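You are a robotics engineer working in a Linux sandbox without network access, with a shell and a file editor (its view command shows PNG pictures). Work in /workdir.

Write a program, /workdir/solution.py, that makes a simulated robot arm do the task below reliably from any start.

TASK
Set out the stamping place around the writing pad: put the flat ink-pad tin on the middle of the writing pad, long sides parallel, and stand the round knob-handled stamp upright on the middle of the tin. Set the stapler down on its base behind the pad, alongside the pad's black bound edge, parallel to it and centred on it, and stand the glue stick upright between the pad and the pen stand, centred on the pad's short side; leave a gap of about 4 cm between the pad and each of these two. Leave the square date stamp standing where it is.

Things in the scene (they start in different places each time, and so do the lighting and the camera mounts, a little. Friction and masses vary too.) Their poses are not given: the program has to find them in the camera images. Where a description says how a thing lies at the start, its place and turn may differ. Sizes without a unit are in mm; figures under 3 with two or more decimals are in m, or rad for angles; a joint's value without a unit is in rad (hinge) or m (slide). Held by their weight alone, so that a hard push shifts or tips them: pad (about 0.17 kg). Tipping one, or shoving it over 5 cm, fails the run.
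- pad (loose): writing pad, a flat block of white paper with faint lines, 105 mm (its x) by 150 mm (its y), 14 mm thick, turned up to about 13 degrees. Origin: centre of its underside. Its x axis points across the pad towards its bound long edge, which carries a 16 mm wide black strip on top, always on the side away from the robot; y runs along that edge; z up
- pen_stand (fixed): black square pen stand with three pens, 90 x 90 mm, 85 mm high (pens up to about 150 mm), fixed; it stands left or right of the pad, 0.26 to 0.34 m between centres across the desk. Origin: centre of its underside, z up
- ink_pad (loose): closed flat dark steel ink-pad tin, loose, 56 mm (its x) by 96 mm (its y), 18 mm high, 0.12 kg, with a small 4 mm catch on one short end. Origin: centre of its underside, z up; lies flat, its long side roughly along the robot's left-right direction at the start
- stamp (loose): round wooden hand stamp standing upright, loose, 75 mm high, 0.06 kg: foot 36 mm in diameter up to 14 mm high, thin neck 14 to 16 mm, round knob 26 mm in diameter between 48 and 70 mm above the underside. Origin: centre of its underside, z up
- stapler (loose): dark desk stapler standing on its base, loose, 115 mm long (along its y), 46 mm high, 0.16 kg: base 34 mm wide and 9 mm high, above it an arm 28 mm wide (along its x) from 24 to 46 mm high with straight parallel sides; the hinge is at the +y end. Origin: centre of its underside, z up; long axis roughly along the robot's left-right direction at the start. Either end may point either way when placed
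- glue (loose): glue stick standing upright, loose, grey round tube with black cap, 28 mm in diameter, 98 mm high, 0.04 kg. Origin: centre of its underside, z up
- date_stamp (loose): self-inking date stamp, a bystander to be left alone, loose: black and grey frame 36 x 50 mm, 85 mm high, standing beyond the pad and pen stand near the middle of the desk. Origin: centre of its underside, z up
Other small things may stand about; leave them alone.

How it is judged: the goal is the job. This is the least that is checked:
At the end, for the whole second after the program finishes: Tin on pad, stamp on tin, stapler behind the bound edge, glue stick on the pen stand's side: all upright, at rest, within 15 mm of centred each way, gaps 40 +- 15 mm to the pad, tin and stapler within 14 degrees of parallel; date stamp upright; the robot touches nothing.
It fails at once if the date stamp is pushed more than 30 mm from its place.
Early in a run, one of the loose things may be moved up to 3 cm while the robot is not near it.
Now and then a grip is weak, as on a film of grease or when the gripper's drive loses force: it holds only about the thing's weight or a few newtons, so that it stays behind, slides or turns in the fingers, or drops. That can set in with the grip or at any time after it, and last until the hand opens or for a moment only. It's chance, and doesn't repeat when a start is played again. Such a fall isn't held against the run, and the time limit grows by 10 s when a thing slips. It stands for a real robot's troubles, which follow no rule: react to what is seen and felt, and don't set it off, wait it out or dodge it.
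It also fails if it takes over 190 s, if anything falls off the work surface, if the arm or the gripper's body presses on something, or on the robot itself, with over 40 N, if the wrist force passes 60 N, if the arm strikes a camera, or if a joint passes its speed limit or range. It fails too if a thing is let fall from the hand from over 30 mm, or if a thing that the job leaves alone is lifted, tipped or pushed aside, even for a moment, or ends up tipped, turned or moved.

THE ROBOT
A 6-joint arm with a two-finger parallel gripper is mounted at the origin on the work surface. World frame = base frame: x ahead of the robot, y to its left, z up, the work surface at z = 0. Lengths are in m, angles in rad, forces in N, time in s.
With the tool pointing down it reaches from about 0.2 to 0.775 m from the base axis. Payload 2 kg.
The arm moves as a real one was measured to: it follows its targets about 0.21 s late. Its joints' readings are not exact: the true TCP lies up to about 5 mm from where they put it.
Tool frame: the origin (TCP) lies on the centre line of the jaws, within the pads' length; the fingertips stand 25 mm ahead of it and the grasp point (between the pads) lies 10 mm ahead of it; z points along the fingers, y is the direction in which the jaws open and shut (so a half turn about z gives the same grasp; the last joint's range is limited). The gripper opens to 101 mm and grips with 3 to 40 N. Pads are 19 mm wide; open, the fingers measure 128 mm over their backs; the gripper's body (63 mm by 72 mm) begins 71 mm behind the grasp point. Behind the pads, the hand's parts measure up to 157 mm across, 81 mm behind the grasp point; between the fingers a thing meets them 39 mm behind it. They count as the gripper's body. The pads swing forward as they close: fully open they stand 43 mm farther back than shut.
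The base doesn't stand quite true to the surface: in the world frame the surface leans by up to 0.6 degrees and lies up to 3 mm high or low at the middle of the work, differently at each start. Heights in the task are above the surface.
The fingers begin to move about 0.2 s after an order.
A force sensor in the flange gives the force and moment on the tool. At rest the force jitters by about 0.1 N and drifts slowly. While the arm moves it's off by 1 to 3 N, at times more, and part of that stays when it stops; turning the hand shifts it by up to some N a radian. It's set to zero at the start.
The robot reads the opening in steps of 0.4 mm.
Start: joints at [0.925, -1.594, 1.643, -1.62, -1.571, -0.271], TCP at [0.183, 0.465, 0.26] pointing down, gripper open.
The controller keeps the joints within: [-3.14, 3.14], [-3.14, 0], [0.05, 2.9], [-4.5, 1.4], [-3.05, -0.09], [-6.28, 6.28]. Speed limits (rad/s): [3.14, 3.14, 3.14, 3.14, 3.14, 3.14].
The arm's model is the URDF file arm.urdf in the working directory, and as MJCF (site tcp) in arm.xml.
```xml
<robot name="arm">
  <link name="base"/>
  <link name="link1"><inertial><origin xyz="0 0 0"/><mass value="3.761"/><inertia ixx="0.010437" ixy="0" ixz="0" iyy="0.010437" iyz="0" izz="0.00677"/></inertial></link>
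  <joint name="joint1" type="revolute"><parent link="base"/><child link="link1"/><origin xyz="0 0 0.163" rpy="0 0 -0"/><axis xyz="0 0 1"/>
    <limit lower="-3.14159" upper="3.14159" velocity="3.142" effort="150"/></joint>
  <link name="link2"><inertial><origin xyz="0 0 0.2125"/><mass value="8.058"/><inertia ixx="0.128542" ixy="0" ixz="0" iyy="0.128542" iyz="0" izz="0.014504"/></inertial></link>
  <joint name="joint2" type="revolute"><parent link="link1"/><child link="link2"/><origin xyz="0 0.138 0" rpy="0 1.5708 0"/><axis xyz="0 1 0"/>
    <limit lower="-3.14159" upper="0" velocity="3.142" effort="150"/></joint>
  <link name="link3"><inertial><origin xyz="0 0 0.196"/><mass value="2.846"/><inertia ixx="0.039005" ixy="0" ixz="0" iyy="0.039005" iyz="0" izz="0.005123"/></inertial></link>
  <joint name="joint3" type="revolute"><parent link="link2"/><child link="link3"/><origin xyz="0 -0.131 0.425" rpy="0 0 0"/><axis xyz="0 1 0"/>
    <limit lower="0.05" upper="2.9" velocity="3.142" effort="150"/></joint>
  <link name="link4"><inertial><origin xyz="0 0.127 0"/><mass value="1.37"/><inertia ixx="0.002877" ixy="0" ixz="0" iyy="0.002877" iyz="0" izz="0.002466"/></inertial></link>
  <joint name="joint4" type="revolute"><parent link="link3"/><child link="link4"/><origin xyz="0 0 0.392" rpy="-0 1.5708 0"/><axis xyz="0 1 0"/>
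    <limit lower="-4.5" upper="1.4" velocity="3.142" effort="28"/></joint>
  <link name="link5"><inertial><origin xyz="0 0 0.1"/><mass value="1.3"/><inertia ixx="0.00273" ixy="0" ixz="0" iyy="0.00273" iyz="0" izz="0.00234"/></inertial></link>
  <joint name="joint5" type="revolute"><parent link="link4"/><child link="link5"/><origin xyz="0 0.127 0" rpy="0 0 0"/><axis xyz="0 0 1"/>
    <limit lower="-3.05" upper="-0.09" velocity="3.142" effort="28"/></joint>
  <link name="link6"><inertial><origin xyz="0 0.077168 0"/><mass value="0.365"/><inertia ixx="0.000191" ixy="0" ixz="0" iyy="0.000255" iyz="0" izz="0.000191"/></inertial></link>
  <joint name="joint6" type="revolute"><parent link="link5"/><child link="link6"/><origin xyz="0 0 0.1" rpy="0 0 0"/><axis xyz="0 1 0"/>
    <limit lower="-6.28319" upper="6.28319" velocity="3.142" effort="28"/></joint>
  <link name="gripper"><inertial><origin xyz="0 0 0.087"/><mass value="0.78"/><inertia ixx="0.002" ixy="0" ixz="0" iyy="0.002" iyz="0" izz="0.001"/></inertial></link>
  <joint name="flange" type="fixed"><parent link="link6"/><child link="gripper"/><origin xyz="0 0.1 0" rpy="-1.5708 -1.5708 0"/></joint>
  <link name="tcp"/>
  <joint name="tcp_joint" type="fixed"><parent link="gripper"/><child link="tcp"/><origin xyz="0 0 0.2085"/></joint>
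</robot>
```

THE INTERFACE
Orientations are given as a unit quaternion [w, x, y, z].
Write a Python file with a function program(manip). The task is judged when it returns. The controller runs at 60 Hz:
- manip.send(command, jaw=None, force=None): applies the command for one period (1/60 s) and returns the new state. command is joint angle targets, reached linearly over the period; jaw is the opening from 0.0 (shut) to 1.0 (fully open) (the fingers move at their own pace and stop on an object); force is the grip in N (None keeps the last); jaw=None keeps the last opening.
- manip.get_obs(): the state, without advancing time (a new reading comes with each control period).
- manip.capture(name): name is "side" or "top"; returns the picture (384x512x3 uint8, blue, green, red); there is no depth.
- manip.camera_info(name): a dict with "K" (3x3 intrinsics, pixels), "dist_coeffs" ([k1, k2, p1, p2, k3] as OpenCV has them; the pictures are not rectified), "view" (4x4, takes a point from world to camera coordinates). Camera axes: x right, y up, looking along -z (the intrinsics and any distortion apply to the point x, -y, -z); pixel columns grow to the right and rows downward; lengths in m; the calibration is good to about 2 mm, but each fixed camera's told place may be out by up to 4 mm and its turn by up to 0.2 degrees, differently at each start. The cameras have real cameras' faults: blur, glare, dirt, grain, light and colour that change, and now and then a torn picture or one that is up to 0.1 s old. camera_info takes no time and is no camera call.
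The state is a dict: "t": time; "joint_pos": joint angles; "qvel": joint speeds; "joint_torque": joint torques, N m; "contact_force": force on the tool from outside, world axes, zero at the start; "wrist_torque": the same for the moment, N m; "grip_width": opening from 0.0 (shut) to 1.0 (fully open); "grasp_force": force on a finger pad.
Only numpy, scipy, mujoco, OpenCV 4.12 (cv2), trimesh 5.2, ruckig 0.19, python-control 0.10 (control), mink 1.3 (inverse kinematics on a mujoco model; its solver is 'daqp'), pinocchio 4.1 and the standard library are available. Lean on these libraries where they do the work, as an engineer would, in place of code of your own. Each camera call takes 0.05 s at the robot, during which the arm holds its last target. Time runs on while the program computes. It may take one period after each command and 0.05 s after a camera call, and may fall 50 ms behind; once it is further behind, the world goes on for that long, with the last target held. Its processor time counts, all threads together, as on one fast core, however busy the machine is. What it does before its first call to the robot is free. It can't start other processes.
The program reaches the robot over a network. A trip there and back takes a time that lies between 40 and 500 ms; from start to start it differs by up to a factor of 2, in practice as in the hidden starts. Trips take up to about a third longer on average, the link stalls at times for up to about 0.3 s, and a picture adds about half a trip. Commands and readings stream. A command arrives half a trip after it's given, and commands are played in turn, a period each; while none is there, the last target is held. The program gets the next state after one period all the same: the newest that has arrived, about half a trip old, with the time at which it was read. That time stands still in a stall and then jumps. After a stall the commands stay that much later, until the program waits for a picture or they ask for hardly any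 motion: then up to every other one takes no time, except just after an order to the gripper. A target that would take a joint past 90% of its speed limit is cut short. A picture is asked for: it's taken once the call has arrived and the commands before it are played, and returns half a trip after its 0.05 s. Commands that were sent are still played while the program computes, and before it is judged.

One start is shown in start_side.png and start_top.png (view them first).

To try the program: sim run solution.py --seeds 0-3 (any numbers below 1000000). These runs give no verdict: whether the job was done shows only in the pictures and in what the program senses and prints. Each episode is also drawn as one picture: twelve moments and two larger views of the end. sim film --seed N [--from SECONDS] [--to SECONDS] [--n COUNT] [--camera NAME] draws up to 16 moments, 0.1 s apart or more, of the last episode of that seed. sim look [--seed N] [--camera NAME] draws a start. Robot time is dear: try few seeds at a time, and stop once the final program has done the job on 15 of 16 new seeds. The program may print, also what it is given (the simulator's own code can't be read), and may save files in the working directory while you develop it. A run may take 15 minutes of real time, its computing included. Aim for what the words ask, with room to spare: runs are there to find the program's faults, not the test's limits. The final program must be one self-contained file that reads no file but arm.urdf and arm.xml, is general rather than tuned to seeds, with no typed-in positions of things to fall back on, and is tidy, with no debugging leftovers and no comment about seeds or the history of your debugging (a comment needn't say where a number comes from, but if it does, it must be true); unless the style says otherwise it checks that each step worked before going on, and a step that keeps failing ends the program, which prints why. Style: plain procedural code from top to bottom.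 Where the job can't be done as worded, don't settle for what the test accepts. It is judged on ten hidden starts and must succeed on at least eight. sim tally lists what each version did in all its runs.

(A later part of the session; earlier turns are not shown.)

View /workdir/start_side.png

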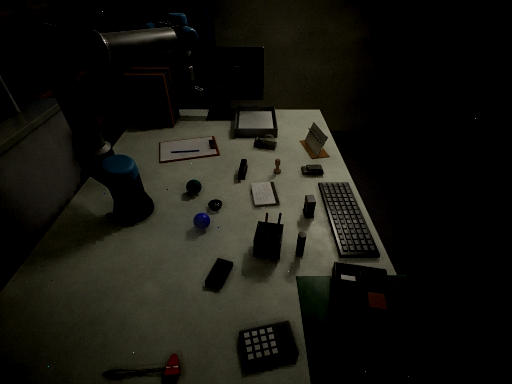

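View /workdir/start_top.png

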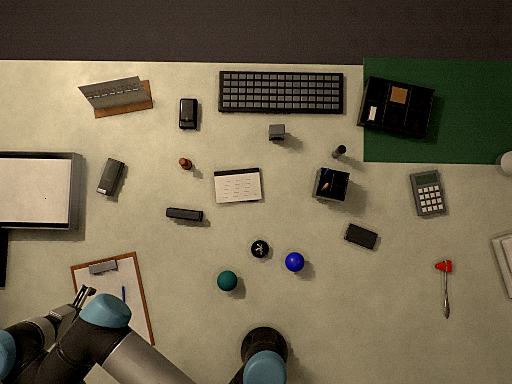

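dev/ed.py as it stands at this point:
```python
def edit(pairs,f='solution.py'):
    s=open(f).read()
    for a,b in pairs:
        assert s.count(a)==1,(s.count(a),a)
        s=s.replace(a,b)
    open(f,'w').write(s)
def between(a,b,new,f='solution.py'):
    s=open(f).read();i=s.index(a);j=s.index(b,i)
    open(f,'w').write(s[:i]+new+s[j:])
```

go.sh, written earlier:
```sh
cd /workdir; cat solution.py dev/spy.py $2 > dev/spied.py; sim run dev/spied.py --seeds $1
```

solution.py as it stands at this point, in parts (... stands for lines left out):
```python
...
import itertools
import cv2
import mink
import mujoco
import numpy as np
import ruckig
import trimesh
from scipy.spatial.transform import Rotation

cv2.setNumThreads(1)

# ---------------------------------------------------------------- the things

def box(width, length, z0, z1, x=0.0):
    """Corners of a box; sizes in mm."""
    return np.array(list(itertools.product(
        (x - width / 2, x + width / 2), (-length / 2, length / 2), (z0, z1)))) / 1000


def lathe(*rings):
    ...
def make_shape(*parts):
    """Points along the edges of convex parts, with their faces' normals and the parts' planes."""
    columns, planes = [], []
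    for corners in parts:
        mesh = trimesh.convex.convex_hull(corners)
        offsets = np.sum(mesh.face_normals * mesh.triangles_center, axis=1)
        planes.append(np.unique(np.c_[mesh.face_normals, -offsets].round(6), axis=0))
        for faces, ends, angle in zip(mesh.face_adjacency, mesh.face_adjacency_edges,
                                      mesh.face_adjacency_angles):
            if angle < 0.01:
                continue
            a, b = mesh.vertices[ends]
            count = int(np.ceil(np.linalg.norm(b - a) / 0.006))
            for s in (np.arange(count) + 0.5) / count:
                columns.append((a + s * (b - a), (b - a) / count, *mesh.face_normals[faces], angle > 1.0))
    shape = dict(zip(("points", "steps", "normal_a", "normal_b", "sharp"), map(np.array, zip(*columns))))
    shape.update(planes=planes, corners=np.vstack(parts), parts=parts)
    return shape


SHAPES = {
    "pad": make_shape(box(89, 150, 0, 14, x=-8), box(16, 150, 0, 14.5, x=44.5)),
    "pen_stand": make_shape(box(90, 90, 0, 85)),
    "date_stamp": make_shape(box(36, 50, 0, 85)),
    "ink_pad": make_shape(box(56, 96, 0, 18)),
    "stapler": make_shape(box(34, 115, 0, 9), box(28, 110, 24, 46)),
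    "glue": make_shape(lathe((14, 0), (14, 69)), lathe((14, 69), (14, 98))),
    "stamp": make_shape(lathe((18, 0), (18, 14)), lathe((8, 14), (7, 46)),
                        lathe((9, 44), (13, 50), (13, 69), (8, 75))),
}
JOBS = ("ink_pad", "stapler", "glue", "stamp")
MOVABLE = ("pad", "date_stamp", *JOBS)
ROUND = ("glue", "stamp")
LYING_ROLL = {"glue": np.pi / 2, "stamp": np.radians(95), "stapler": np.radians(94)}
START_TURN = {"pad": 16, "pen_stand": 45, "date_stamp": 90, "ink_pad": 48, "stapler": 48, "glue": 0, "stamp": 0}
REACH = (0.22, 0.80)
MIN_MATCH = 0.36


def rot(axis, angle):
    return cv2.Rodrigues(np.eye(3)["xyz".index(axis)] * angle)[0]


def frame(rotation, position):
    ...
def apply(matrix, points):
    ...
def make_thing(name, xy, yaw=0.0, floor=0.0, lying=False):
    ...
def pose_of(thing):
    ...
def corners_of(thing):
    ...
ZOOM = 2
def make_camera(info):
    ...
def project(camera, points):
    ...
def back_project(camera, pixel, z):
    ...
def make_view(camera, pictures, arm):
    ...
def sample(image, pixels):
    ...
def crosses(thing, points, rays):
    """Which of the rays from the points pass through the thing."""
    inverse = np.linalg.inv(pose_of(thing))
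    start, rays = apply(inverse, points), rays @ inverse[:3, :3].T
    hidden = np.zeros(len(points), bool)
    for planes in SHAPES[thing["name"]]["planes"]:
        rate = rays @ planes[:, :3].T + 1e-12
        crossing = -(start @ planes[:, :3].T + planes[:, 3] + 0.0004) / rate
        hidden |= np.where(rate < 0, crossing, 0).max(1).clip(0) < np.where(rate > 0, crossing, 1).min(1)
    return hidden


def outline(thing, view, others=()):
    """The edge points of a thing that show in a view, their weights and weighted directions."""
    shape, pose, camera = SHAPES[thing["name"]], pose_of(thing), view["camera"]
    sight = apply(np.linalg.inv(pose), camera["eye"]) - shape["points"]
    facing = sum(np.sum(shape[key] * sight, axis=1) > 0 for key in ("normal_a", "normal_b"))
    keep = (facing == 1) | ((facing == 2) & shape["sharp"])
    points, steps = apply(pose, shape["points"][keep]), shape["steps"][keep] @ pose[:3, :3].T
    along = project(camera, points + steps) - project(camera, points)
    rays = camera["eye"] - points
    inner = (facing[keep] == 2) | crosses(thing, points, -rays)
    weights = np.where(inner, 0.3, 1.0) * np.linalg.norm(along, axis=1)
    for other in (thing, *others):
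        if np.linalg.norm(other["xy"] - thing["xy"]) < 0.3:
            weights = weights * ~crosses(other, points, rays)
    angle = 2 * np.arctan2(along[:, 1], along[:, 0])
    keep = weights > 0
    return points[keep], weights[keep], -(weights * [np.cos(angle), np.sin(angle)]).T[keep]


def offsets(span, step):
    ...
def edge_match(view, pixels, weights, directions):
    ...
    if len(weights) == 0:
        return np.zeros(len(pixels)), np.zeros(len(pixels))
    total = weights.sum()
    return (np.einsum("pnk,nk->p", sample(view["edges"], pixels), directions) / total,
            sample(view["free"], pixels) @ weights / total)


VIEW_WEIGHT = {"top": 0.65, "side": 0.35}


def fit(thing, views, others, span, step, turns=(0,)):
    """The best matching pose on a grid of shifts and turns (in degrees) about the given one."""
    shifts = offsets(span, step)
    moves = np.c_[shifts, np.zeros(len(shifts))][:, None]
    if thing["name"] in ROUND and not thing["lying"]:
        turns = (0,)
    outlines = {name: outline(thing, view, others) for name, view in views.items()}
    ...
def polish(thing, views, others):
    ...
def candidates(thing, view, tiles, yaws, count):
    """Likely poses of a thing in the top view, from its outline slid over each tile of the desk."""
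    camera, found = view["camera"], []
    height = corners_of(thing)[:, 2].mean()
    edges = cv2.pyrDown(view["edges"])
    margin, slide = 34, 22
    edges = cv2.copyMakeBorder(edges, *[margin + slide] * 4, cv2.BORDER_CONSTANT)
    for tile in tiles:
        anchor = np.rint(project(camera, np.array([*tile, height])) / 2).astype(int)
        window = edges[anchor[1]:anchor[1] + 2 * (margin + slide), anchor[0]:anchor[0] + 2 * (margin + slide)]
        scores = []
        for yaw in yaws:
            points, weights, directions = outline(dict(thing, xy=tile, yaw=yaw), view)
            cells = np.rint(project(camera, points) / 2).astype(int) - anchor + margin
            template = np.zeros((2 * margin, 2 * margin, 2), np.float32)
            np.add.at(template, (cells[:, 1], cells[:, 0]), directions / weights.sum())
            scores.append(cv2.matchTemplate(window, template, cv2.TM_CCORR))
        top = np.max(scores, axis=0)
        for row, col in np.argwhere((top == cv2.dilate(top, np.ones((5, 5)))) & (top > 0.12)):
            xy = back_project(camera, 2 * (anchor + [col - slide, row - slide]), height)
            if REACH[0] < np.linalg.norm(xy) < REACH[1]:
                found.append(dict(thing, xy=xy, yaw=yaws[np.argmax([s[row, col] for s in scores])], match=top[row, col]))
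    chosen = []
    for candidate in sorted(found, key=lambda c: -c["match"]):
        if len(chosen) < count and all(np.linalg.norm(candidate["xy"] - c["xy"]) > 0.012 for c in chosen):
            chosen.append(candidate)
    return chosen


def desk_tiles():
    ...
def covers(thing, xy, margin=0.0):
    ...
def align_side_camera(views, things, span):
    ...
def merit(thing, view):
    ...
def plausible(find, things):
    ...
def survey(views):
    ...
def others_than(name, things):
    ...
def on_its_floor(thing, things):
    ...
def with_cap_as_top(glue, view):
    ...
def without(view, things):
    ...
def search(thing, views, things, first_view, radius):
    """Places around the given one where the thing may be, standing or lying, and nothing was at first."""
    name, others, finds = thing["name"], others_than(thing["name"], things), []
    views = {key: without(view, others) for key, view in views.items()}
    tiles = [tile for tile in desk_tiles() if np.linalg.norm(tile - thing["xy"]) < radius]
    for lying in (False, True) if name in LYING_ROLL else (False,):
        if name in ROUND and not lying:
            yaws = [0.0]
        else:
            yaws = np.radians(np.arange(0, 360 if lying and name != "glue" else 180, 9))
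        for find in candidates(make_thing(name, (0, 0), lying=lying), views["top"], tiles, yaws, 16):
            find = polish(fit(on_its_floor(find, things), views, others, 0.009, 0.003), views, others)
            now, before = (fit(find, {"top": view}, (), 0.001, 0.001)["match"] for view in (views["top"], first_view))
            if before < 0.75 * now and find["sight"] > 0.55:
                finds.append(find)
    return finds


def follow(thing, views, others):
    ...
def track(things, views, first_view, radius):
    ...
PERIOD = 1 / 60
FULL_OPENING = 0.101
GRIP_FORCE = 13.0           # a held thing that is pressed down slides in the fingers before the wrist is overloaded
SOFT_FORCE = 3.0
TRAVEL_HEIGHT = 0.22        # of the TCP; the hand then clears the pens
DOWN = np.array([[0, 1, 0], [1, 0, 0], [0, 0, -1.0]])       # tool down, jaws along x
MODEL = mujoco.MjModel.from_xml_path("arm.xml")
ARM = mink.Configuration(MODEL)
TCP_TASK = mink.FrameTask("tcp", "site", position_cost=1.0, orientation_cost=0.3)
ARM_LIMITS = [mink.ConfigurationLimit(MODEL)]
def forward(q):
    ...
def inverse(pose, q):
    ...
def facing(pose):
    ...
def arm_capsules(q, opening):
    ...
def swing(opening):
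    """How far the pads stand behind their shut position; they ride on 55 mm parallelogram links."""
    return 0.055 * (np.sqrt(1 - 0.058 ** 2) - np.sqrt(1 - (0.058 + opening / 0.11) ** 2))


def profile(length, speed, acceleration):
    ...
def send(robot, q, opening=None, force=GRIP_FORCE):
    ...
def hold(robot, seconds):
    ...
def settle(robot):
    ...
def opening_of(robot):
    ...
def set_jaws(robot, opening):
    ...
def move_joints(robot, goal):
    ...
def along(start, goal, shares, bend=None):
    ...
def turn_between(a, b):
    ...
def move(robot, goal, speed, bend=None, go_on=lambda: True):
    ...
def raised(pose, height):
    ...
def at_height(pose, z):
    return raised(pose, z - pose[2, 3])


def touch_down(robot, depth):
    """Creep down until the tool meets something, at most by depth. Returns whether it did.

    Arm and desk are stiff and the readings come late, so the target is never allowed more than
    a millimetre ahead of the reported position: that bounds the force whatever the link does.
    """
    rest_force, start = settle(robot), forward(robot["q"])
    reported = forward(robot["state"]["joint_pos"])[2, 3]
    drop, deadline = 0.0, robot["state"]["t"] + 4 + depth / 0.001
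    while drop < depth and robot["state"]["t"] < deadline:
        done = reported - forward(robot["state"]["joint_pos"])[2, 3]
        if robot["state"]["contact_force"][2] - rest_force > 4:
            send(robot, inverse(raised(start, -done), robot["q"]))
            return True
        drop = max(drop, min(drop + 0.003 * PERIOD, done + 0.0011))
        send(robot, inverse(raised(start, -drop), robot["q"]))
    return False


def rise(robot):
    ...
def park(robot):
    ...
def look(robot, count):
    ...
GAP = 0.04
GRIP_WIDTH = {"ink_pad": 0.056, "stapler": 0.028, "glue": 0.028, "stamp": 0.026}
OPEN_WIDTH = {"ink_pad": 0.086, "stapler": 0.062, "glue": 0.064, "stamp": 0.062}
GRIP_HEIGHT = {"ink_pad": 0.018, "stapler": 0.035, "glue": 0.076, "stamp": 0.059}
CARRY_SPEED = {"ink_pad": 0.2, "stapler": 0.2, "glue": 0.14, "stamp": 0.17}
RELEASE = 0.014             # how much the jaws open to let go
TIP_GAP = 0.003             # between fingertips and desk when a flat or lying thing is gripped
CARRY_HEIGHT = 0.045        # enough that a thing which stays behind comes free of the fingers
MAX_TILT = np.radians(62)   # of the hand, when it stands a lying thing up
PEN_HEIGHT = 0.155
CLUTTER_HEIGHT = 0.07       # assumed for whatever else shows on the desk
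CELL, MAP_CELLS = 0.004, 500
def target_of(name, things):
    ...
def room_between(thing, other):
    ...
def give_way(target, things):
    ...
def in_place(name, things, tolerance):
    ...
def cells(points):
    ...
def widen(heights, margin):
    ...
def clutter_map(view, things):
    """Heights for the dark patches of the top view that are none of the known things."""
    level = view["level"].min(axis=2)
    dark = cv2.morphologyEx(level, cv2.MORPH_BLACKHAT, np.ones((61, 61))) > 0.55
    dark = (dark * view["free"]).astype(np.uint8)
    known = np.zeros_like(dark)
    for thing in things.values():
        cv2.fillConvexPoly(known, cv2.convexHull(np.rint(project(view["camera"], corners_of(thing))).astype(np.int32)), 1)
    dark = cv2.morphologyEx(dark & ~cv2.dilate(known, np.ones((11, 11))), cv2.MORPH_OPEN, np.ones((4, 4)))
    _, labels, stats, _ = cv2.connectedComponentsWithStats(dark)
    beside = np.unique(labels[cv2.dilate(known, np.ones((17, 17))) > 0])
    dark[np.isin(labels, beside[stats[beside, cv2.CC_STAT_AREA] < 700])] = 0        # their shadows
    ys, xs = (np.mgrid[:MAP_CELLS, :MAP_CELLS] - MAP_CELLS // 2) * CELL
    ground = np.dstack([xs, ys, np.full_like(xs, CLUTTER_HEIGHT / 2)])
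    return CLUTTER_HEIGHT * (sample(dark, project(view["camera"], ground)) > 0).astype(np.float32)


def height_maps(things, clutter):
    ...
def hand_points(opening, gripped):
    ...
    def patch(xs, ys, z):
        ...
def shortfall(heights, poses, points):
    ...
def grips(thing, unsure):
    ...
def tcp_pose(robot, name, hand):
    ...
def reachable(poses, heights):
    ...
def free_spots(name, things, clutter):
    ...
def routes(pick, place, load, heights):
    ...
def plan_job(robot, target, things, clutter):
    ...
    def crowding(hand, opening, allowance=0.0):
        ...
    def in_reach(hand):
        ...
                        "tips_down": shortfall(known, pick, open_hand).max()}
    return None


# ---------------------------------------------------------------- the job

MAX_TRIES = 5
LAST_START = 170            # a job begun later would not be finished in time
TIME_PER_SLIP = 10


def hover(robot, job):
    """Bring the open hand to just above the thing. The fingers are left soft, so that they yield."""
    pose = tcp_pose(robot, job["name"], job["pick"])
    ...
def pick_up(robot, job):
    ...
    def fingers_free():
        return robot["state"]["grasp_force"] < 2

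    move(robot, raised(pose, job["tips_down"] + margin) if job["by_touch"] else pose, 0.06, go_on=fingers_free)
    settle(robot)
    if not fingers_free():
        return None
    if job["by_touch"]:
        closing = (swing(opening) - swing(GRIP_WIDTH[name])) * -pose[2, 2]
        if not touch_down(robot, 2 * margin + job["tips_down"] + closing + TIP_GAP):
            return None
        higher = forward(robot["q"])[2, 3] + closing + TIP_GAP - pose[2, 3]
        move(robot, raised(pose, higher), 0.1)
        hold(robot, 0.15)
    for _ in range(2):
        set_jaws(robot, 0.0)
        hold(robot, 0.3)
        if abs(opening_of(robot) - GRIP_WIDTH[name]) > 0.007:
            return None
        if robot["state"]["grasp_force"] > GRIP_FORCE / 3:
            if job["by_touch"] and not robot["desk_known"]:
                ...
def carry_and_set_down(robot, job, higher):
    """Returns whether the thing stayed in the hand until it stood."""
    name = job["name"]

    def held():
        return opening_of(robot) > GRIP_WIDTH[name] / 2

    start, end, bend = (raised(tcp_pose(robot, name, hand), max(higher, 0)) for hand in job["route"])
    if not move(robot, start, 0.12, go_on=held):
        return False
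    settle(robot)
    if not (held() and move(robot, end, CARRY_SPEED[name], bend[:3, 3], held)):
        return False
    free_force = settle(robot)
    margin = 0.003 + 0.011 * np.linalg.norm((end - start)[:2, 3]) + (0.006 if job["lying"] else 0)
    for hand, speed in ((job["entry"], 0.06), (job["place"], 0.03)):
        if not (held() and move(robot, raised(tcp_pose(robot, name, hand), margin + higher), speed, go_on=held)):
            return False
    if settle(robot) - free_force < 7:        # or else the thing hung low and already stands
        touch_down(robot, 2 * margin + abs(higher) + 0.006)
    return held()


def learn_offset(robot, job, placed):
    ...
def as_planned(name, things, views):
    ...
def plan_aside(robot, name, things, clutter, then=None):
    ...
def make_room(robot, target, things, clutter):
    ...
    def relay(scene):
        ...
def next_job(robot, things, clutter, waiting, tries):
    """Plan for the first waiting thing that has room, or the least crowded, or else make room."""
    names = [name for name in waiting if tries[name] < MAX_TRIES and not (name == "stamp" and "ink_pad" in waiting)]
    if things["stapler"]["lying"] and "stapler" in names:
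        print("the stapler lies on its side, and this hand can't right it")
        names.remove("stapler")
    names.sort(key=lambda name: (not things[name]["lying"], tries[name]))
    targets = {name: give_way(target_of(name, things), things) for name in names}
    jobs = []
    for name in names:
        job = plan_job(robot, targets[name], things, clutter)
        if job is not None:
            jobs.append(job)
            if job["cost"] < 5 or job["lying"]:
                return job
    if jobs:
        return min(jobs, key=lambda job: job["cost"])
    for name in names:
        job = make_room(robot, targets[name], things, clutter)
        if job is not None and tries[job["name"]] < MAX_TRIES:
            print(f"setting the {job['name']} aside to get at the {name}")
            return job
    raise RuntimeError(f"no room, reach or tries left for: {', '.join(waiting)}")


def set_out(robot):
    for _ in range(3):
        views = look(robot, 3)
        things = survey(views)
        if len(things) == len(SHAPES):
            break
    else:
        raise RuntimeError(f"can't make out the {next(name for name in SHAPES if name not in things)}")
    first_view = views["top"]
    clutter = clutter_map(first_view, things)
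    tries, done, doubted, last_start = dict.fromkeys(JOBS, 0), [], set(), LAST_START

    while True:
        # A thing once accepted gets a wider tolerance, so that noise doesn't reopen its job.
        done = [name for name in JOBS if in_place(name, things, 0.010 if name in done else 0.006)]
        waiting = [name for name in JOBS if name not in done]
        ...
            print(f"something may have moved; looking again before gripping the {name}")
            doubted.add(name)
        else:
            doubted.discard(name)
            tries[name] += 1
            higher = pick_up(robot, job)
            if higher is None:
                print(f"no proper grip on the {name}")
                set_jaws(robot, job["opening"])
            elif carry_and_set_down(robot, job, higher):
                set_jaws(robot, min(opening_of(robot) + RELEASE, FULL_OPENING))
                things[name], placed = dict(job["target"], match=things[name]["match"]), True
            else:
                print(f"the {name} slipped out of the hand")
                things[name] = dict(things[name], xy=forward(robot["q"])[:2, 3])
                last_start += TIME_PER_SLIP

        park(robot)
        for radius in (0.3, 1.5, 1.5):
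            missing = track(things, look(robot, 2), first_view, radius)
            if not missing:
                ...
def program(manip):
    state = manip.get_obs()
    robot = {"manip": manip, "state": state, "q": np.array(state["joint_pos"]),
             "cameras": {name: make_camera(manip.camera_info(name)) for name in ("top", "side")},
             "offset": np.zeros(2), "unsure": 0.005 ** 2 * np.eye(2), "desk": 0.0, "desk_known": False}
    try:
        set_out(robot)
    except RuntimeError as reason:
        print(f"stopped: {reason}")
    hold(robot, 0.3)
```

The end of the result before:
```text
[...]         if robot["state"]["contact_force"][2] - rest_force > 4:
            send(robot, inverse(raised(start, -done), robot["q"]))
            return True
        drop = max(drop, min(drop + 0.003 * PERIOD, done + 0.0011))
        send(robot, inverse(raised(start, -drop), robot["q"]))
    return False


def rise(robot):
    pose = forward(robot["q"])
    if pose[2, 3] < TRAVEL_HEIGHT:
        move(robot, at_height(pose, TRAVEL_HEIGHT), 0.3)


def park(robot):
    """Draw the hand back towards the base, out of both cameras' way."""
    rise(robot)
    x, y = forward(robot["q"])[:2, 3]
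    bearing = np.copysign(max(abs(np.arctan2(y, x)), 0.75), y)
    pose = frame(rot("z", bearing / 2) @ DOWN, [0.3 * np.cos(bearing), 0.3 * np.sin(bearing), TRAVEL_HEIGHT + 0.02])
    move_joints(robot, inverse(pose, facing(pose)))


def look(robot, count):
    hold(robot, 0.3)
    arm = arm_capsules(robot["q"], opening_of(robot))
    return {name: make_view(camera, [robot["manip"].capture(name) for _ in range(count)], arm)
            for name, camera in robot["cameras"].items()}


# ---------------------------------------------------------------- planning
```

```bash
cd /workdir; python - <<'E'
import sys;sys.path.insert(0,'dev')
from ed import *
edit([
('cv2.setNumThreads(1)\n\n#','cv2.setNumThreads(1)\n\n\n#'),
('        offsets = np.sum(mesh.face_normals','        distances = np.sum(mesh.face_normals'),('mesh.face_normals, -offsets]','mesh.face_normals, -distances]'),
(', parts=parts)',')'),
('''    inverse = np.linalg.inv(pose_of(thing))
    start, rays = apply(inverse, points), rays @ inverse[:3, :3].T''','''    to_thing = np.linalg.inv(pose_of(thing))
    start, rays = apply(to_thing, points), rays @ to_thing[:3, :3].T'''),
('    along = project(camera, points + steps)','    tangents = project(camera, points + steps)'),('np.linalg.norm(along, axis=1)','np.linalg.norm(tangents, axis=1)'),
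('np.arctan2(along[:, 1], along[:, 0])','np.arctan2(tangents[:, 1], tangents[:, 0])'),
('            cells = np.rint(project(camera, points) / 2)','            pixels = np.rint(project(camera, points) / 2)'),('(cells[:, 1], cells[:, 0])','(pixels[:, 1], pixels[:, 0])'),
('''                found.append(dict(thing, xy=xy, yaw=yaws[np.argmax([s[row, col] for s in scores])], match=top[row, col]))''','''                yaw = yaws[np.argmax([score[row, col] for score in scores])]
                found.append(dict(thing, xy=xy, yaw=yaw, match=top[row, col]))'''),
('''        cv2.fillConvexPoly(known, cv2.convexHull(np.rint(project(view["camera"], corners_of(thing))).astype(np.int32)), 1)''','''        pixels = np.rint(project(view["camera"], corners_of(thing))).astype(np.int32)
        cv2.fillConvexPoly(known, cv2.convexHull(pixels), 1)'''),
('ZOOM = 2\n','ZOOM = 2\nVIEW_WEIGHT = {"top": 0.65, "side": 0.35}\n'),('''VIEW_WEIGHT = {"top": 0.65, "side": 0.35}


def fit(''','def fit('),
('their shut position; they ride on 55 mm parallelogram links.','their shut position, modelled as the swing of a 55 mm link.'),
('''allowed more than
    a millimetre ahead''','''allowed more than
    1.1 mm ahead'''),
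("and this hand can't right it","and this program can't right it"),
('''    """Places around the given one where the thing may be, standing or lying, and nothing was at first."""''','''    """Poses around the given one that the thing may have, standing or lying.

    What matches in the first view as well is one of the desk's other objects.
    """'''),
('''    first_view = views["top"]
    clutter = clutter_map(first_view, things)''','''    first_view = without(views["top"], [things[name] for name in JOBS])
    clutter = clutter_map(views["top"], things)'''),
('''dict(things[name], xy=forward(robot["q"])[:2, 3])''','''dict(things[name], xy=forward(robot["state"]["joint_pos"])[:2, 3])'''),
('''                print(f"no proper grip on the {name}")
                set_jaws(robot, job["opening"])
''','''                print(f"no proper grip on the {name}")
'''),
('''        if abs(opening_of(robot) - GRIP_WIDTH[name]) > 0.007:
            return None
''','''        if abs(opening_of(robot) - GRIP_WIDTH[name]) > 0.007:
            set_jaws(robot, opening)
            return None
'''),
('''        if not (held() and move(robot, raised(tcp_pose(robot, name, hand), margin + higher), speed, go_on=held)):
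            return False
''','''        goal = raised(tcp_pose(robot, name, hand), margin + higher)
        # Empty fingers must not come down on a fallen thing, and the pads' force is the first to tell.
        if not move(robot, goal, speed, go_on=lambda: robot["state"]["grasp_force"] > 1):
            settle(robot)
            if not (held() and move(robot, goal, speed, go_on=held)):
                return False
'''),
('LAST_START = 170 ','LAST_START = 166 '),
('''    robot = {"manip"''','''    # offset: where the cameras see the hand, less where the joints put it; unsure: its covariance;
    # desk: the surface's height by the joints' readings.
    robot = {"manip"'''),
('JOBS = ("ink_pad"','JOBS = ("ink_pad"'),
('MIN_MATCH = 0.36\n','MIN_MATCH = 0.36            # mean edge strength along an outline, of 1 at best\n'),
('START_TURN = {','# How far each thing may be turned at the start, in degrees.\nSTART_TURN = {'),
])
E
python -m pyflakes solution.py 2>/dev/null; awk 'length>120{print FILENAME": "FNR}' solution.py; bash dev/go.sh 28-30; bash dev/go.sh 0
```

```text
seed 28: ran (102.07 s, 7.07 s of it while the program computed)
  peaks (forces smoothed over 0.04 s; joint_speed as a share of its limit): {'wrist_N': 12.13, 'joint_speed': 0.44}
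  printed:
    id 59509
       0.2 pad [504.  63.] 0.75 | ink_p [ 182. -347.] 49 m0.73 | stapl [-284.  219.] -4 m0.66 | glue [  41. -345.] 0 m0.73 | stamp [-199.  585.] 0 m0.78
      11.1 look 1 ink_pad m0.68 s0.32
    something may have moved; looking again before gripping the ink_pad
      14.3 pad [504.  63.] 0.74 | ink_p [ 182. -349.] 48 m0.73 | stapl [-284.  219.] -4 m0.67 | glue [  41. -346.] 0 m0.72 | stamp [-215.  579.] 0 m0.74
      36.6 pad [504.  63.] 0.75 | ink_p [-3.  3.] 0 m0.79 | stapl [-284.  219.] -4 m0.67 | glue [  41. -346.] 0 m0.73 | stamp [-29. 227.] 0 m0.74
             ink_pad c0.4 h52 7.3/24 [w55.5 f16] 7.5/21 offset [-0.3  5.5] desk 4.7
      57.5 pad [504.  63.] 0.74 | ink_p [-3.  3.] 0 m0.81 | stapl [-284.  219.] -4 m0.67 | glue [-2. -0.] 0 m0.68 | stamp [-29. 228.] 0 m0.74
             glue c1.3 h45 [w27.4 f14] 6.6/20 offset [-0.4  4.7] desk 4.7
      79.5 pad [504.  63.] 0.73 | ink_p [-3.  3.] 0 m0.78 | stapl [-284.  219.] -4 m0.68 | glue [-3.  0.] 0 m0.71 | stamp [-5.  2.] 0 m0.71
             stamp c0.7 h61 [w25.8 f13] 15.3/17 offset [-2.7  5.9] desk 4.7
      99.0 pad [504.  63.] 0.73 | ink_p [-3.  3.] 0 m0.78 | stapl [-3.  2.] 1 m0.72 | glue [-3.  0.] 0 m0.71 | stamp [-5.  2.] 0 m0.72
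             stapler c10.6 h52 [w29.4 f11] 5.1/19 offset [-2.6  5.8] desk 4.7
    all four things are in place
    the stapler was aimed 3 mm off its place to keep clear of the date stamp
seed 29: ran (113.75 s, 6.73 s of it while the program computed)
  peaks (forces smoothed over 0.04 s; joint_speed as a share of its limit): {'wrist_N': 14.47, 'joint_speed': 0.44}
  printed:
    id 54776
       0.2 pad [407. 214.] 0.59 | ink_p [ -21. -499.] 10 m0.79 | stapl [  13. -536.] 20 m0.74 | glue [-49. 275.] 0 m0.73 | stamp [198. 617.] 0 m0.73
      11.6 look 1 ink_pad m0.72 s0.55
    something may have moved; looking again before gripping the ink_pad
      14.8 pad [434. 210.] 0.66 | ink_p [ -49. -498.] 10 m0.78 | stapl [ -15. -535.] 20 m0.74 | glue [-77. 276.] 0 m0.74 | stamp [198. 618.] 0 m0.75
      44.1 pad [434. 210.] 0.65 | ink_p [-4. -2.] 0 m0.66 | stapl [ -14. -534.] 19 m0.75 | glue [-77. 276.] 0 m0.73 | stamp [152. 121.] 0 m0.75
             ink_pad c0.0 h66 7.2/24 [w55.9 f14] 12.9/23 offset [-3.5  0.3] desk 4.8
      69.6 pad [434. 210.] 0.64 | ink_p [-4. -2.] 0 m0.64 | stapl [-1. -2.] 0 m0.69 | glue [-77. 276.] 0 m0.72 | stamp [152. 121.] 0 m0.75
             stapler c0.1 h45 [w27.8 f13] 13.8/24 offset [-4.1 -0.3] desk 4.8
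      90.3 pad [434. 210.] 0.63 | ink_p [-4. -2.] 0 m0.67 | stapl [-1. -2.] 0 m0.73 | glue [2. 6.] 0 m0.70 | stamp [152. 122.] 0 m0.76
             glue c1.3 h45 [w27.4 f13] 3.4/18 offset [-3.4  4.8] desk 4.8
     110.0 pad [434. 210.] 0.59 | ink_p [-4. -2.] 0 m0.64 | stapl [-1. -2.] 0 m0.69 | glue [2. 6.] 0 m0.69 | stamp [3. 2.] 0 m0.71
             stamp c0.7 h61 [w25.0 f13] 4.4/16 offset [-2.5  4.2] desk 4.8
    all four things are in place
seed 30: ran (106.23 s, 7.26 s of it while the program computed)
  peaks (forces smoothed over 0.04 s; joint_speed as a share of its limit): {'wrist_N': 14.34, 'joint_speed': 0.45}
  printed:
    id 26158
       0.2 pad [455. 105.] 0.76 | ink_p [ 66. 305.] 45 m0.68 | stapl [-232. -473.] -42 m0.77 | glue [ 130. -370.] 0 m0.75 | stamp [-112.  -89.] 0 m0.79
      11.2 look 1 stapler m0.77 s0.61
    something may have moved; looking again before gripping the stapler
      14.3 pad [454. 105.] 0.76 | ink_p [ 71. 304.] 44 m0.69 | stapl [-237. -470.] -42 m0.78 | glue [ 104. -351.] 0 m0.79 | stamp [-113.  -88.] 0 m0.80
      35.0 pad [454. 105.] 0.77 | ink_p [ 71. 304.] 44 m0.70 | stapl [-5. -2.] 0 m0.76 | glue [ 104. -351.] 0 m0.80 | stamp [-113.  -87.] 0 m0.80
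             stapler c0.4 h45 [w27.8 f13] 9.2/24 offset [-2.8 -4.5] desk 0.0
      58.2 pad [454. 105.] 0.76 | ink_p [ 71. 304.] 44 m0.69 | stapl [-5. -2.] 0 m0.75 | glue [3. 4.] 0 m0.79 | stamp [-113.  -87.] 0 m0.80
             glue c1.3 h45 [w27.4 f12] 10.0/20 offset [-2.1  0.2] desk 0.0
      84.5 pad [454. 105.] 0.80 | ink_p [-3. -1.] -2 m0.81 | stapl [-5. -2.] 0 m0.76 | glue [4. 4.] 0 m0.72 | stamp [-40. 219.] 0 m0.80
             ink_pad c8.5 h90 13.3/24 [w55.9 f15] 5.6/19 offset [-3.6  0.4] desk -1.3
     102.8 pad [454. 105.] 0.77 | ink_p [-3. -1.] -2 m0.81 | stapl [-6. -2.] 0 m0.75 | glue [3. 4.] 0 m0.72 | stamp [2. 5.] 0 m0.76
             stamp c0.8 h61 [w25.4 f13] 4.2/17 offset [-3.3  0.2] desk -1.3
    all four things are in place
seed 28 drawn, picture: /workdir/pics/film_57_28.png
seed 29 drawn, picture: /workdir/pics/film_57_29.png
seed 30 drawn, picture: /workdir/pics/film_57_30.png
3 run
seed 0: ran (123.77 s, 7.4 s of it while the program computed)
  peaks (forces smoothed over 0.04 s; joint_speed as a share of its limit): {'wrist_N': 18.48, 'joint_speed': 0.44}
  printed:
    id 44429
       0.2 pad [566. 140.] 0.59 | ink_p [-233.  159.] 11 m0.62 | stapl [ -65. -493.] 14 m0.82 | glue [ 149. -215.] 0 m0.74 | stamp [251.  36.] 0 m0.77
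      30.1 pad [575. 154.] 0.54 | ink_p [ -4. -14.] 0 m0.57 | stapl [ -64. -506.] 14 m0.83 | glue [ 148. -228.] 0 m0.74 | stamp [ 13. 195.] 0 m0.75
             ink_pad c0.0 h52 6.3/24 [w55.5 f15] 6.9/18 offset [ 1.7 -0.3] desk 5.8
      53.8 pad [576. 154.] 0.54 | ink_p [ -5. -14.] 0 m0.58 | stapl [-4.  2.] -1 m0.73 | glue [ 148. -228.] 0 m0.74 | stamp [ 13. 195.] 0 m0.75
             stapler c0.0 h52 [w27.8 f13] 5.8/24 offset [ 1.6 -0.4] desk 5.8
      75.0 pad [576. 154.] 0.52 | ink_p [ -5. -15.] 0 m0.57 | stapl [-4.  2.] -1 m0.73 | glue [1. 0.] 0 m0.65 | stamp [ 13. 196.] 0 m0.75
             glue c1.3 h45 [w28.2 f13] 4.9/18 offset [1.8 0.1] desk 5.8
      99.1 pad [576. 154.] 0.59 | ink_p [0. 0.] 1 m0.60 | stapl [-4.  2.] -1 m0.74 | glue [1. 0.] 0 m0.66 | stamp [  8. 181.] 0 m0.75
             ink_pad c0.0 h45 12.0/20 [w55.5 f15] 2.3/14 offset [1.8 0.1] desk 5.8
     118.8 pad [576. 154.] 0.59 | ink_p [-1. -1.] 1 m0.62 | stapl [-4.  2.] -1 m0.73 | glue [1. 0.] 0 m0.63 | stamp [1. 2.] 0 m0.50
             stamp c0.9 h61 [w25.0 f12] 6.1/16 offset [2.1 0.1] desk 5.8
    all four things are in place
    the stapler was aimed 4 mm off its place to keep clear of the date stamp
seed 0 drawn, picture: /workdir/pics/film_58_0.png
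1 run
```

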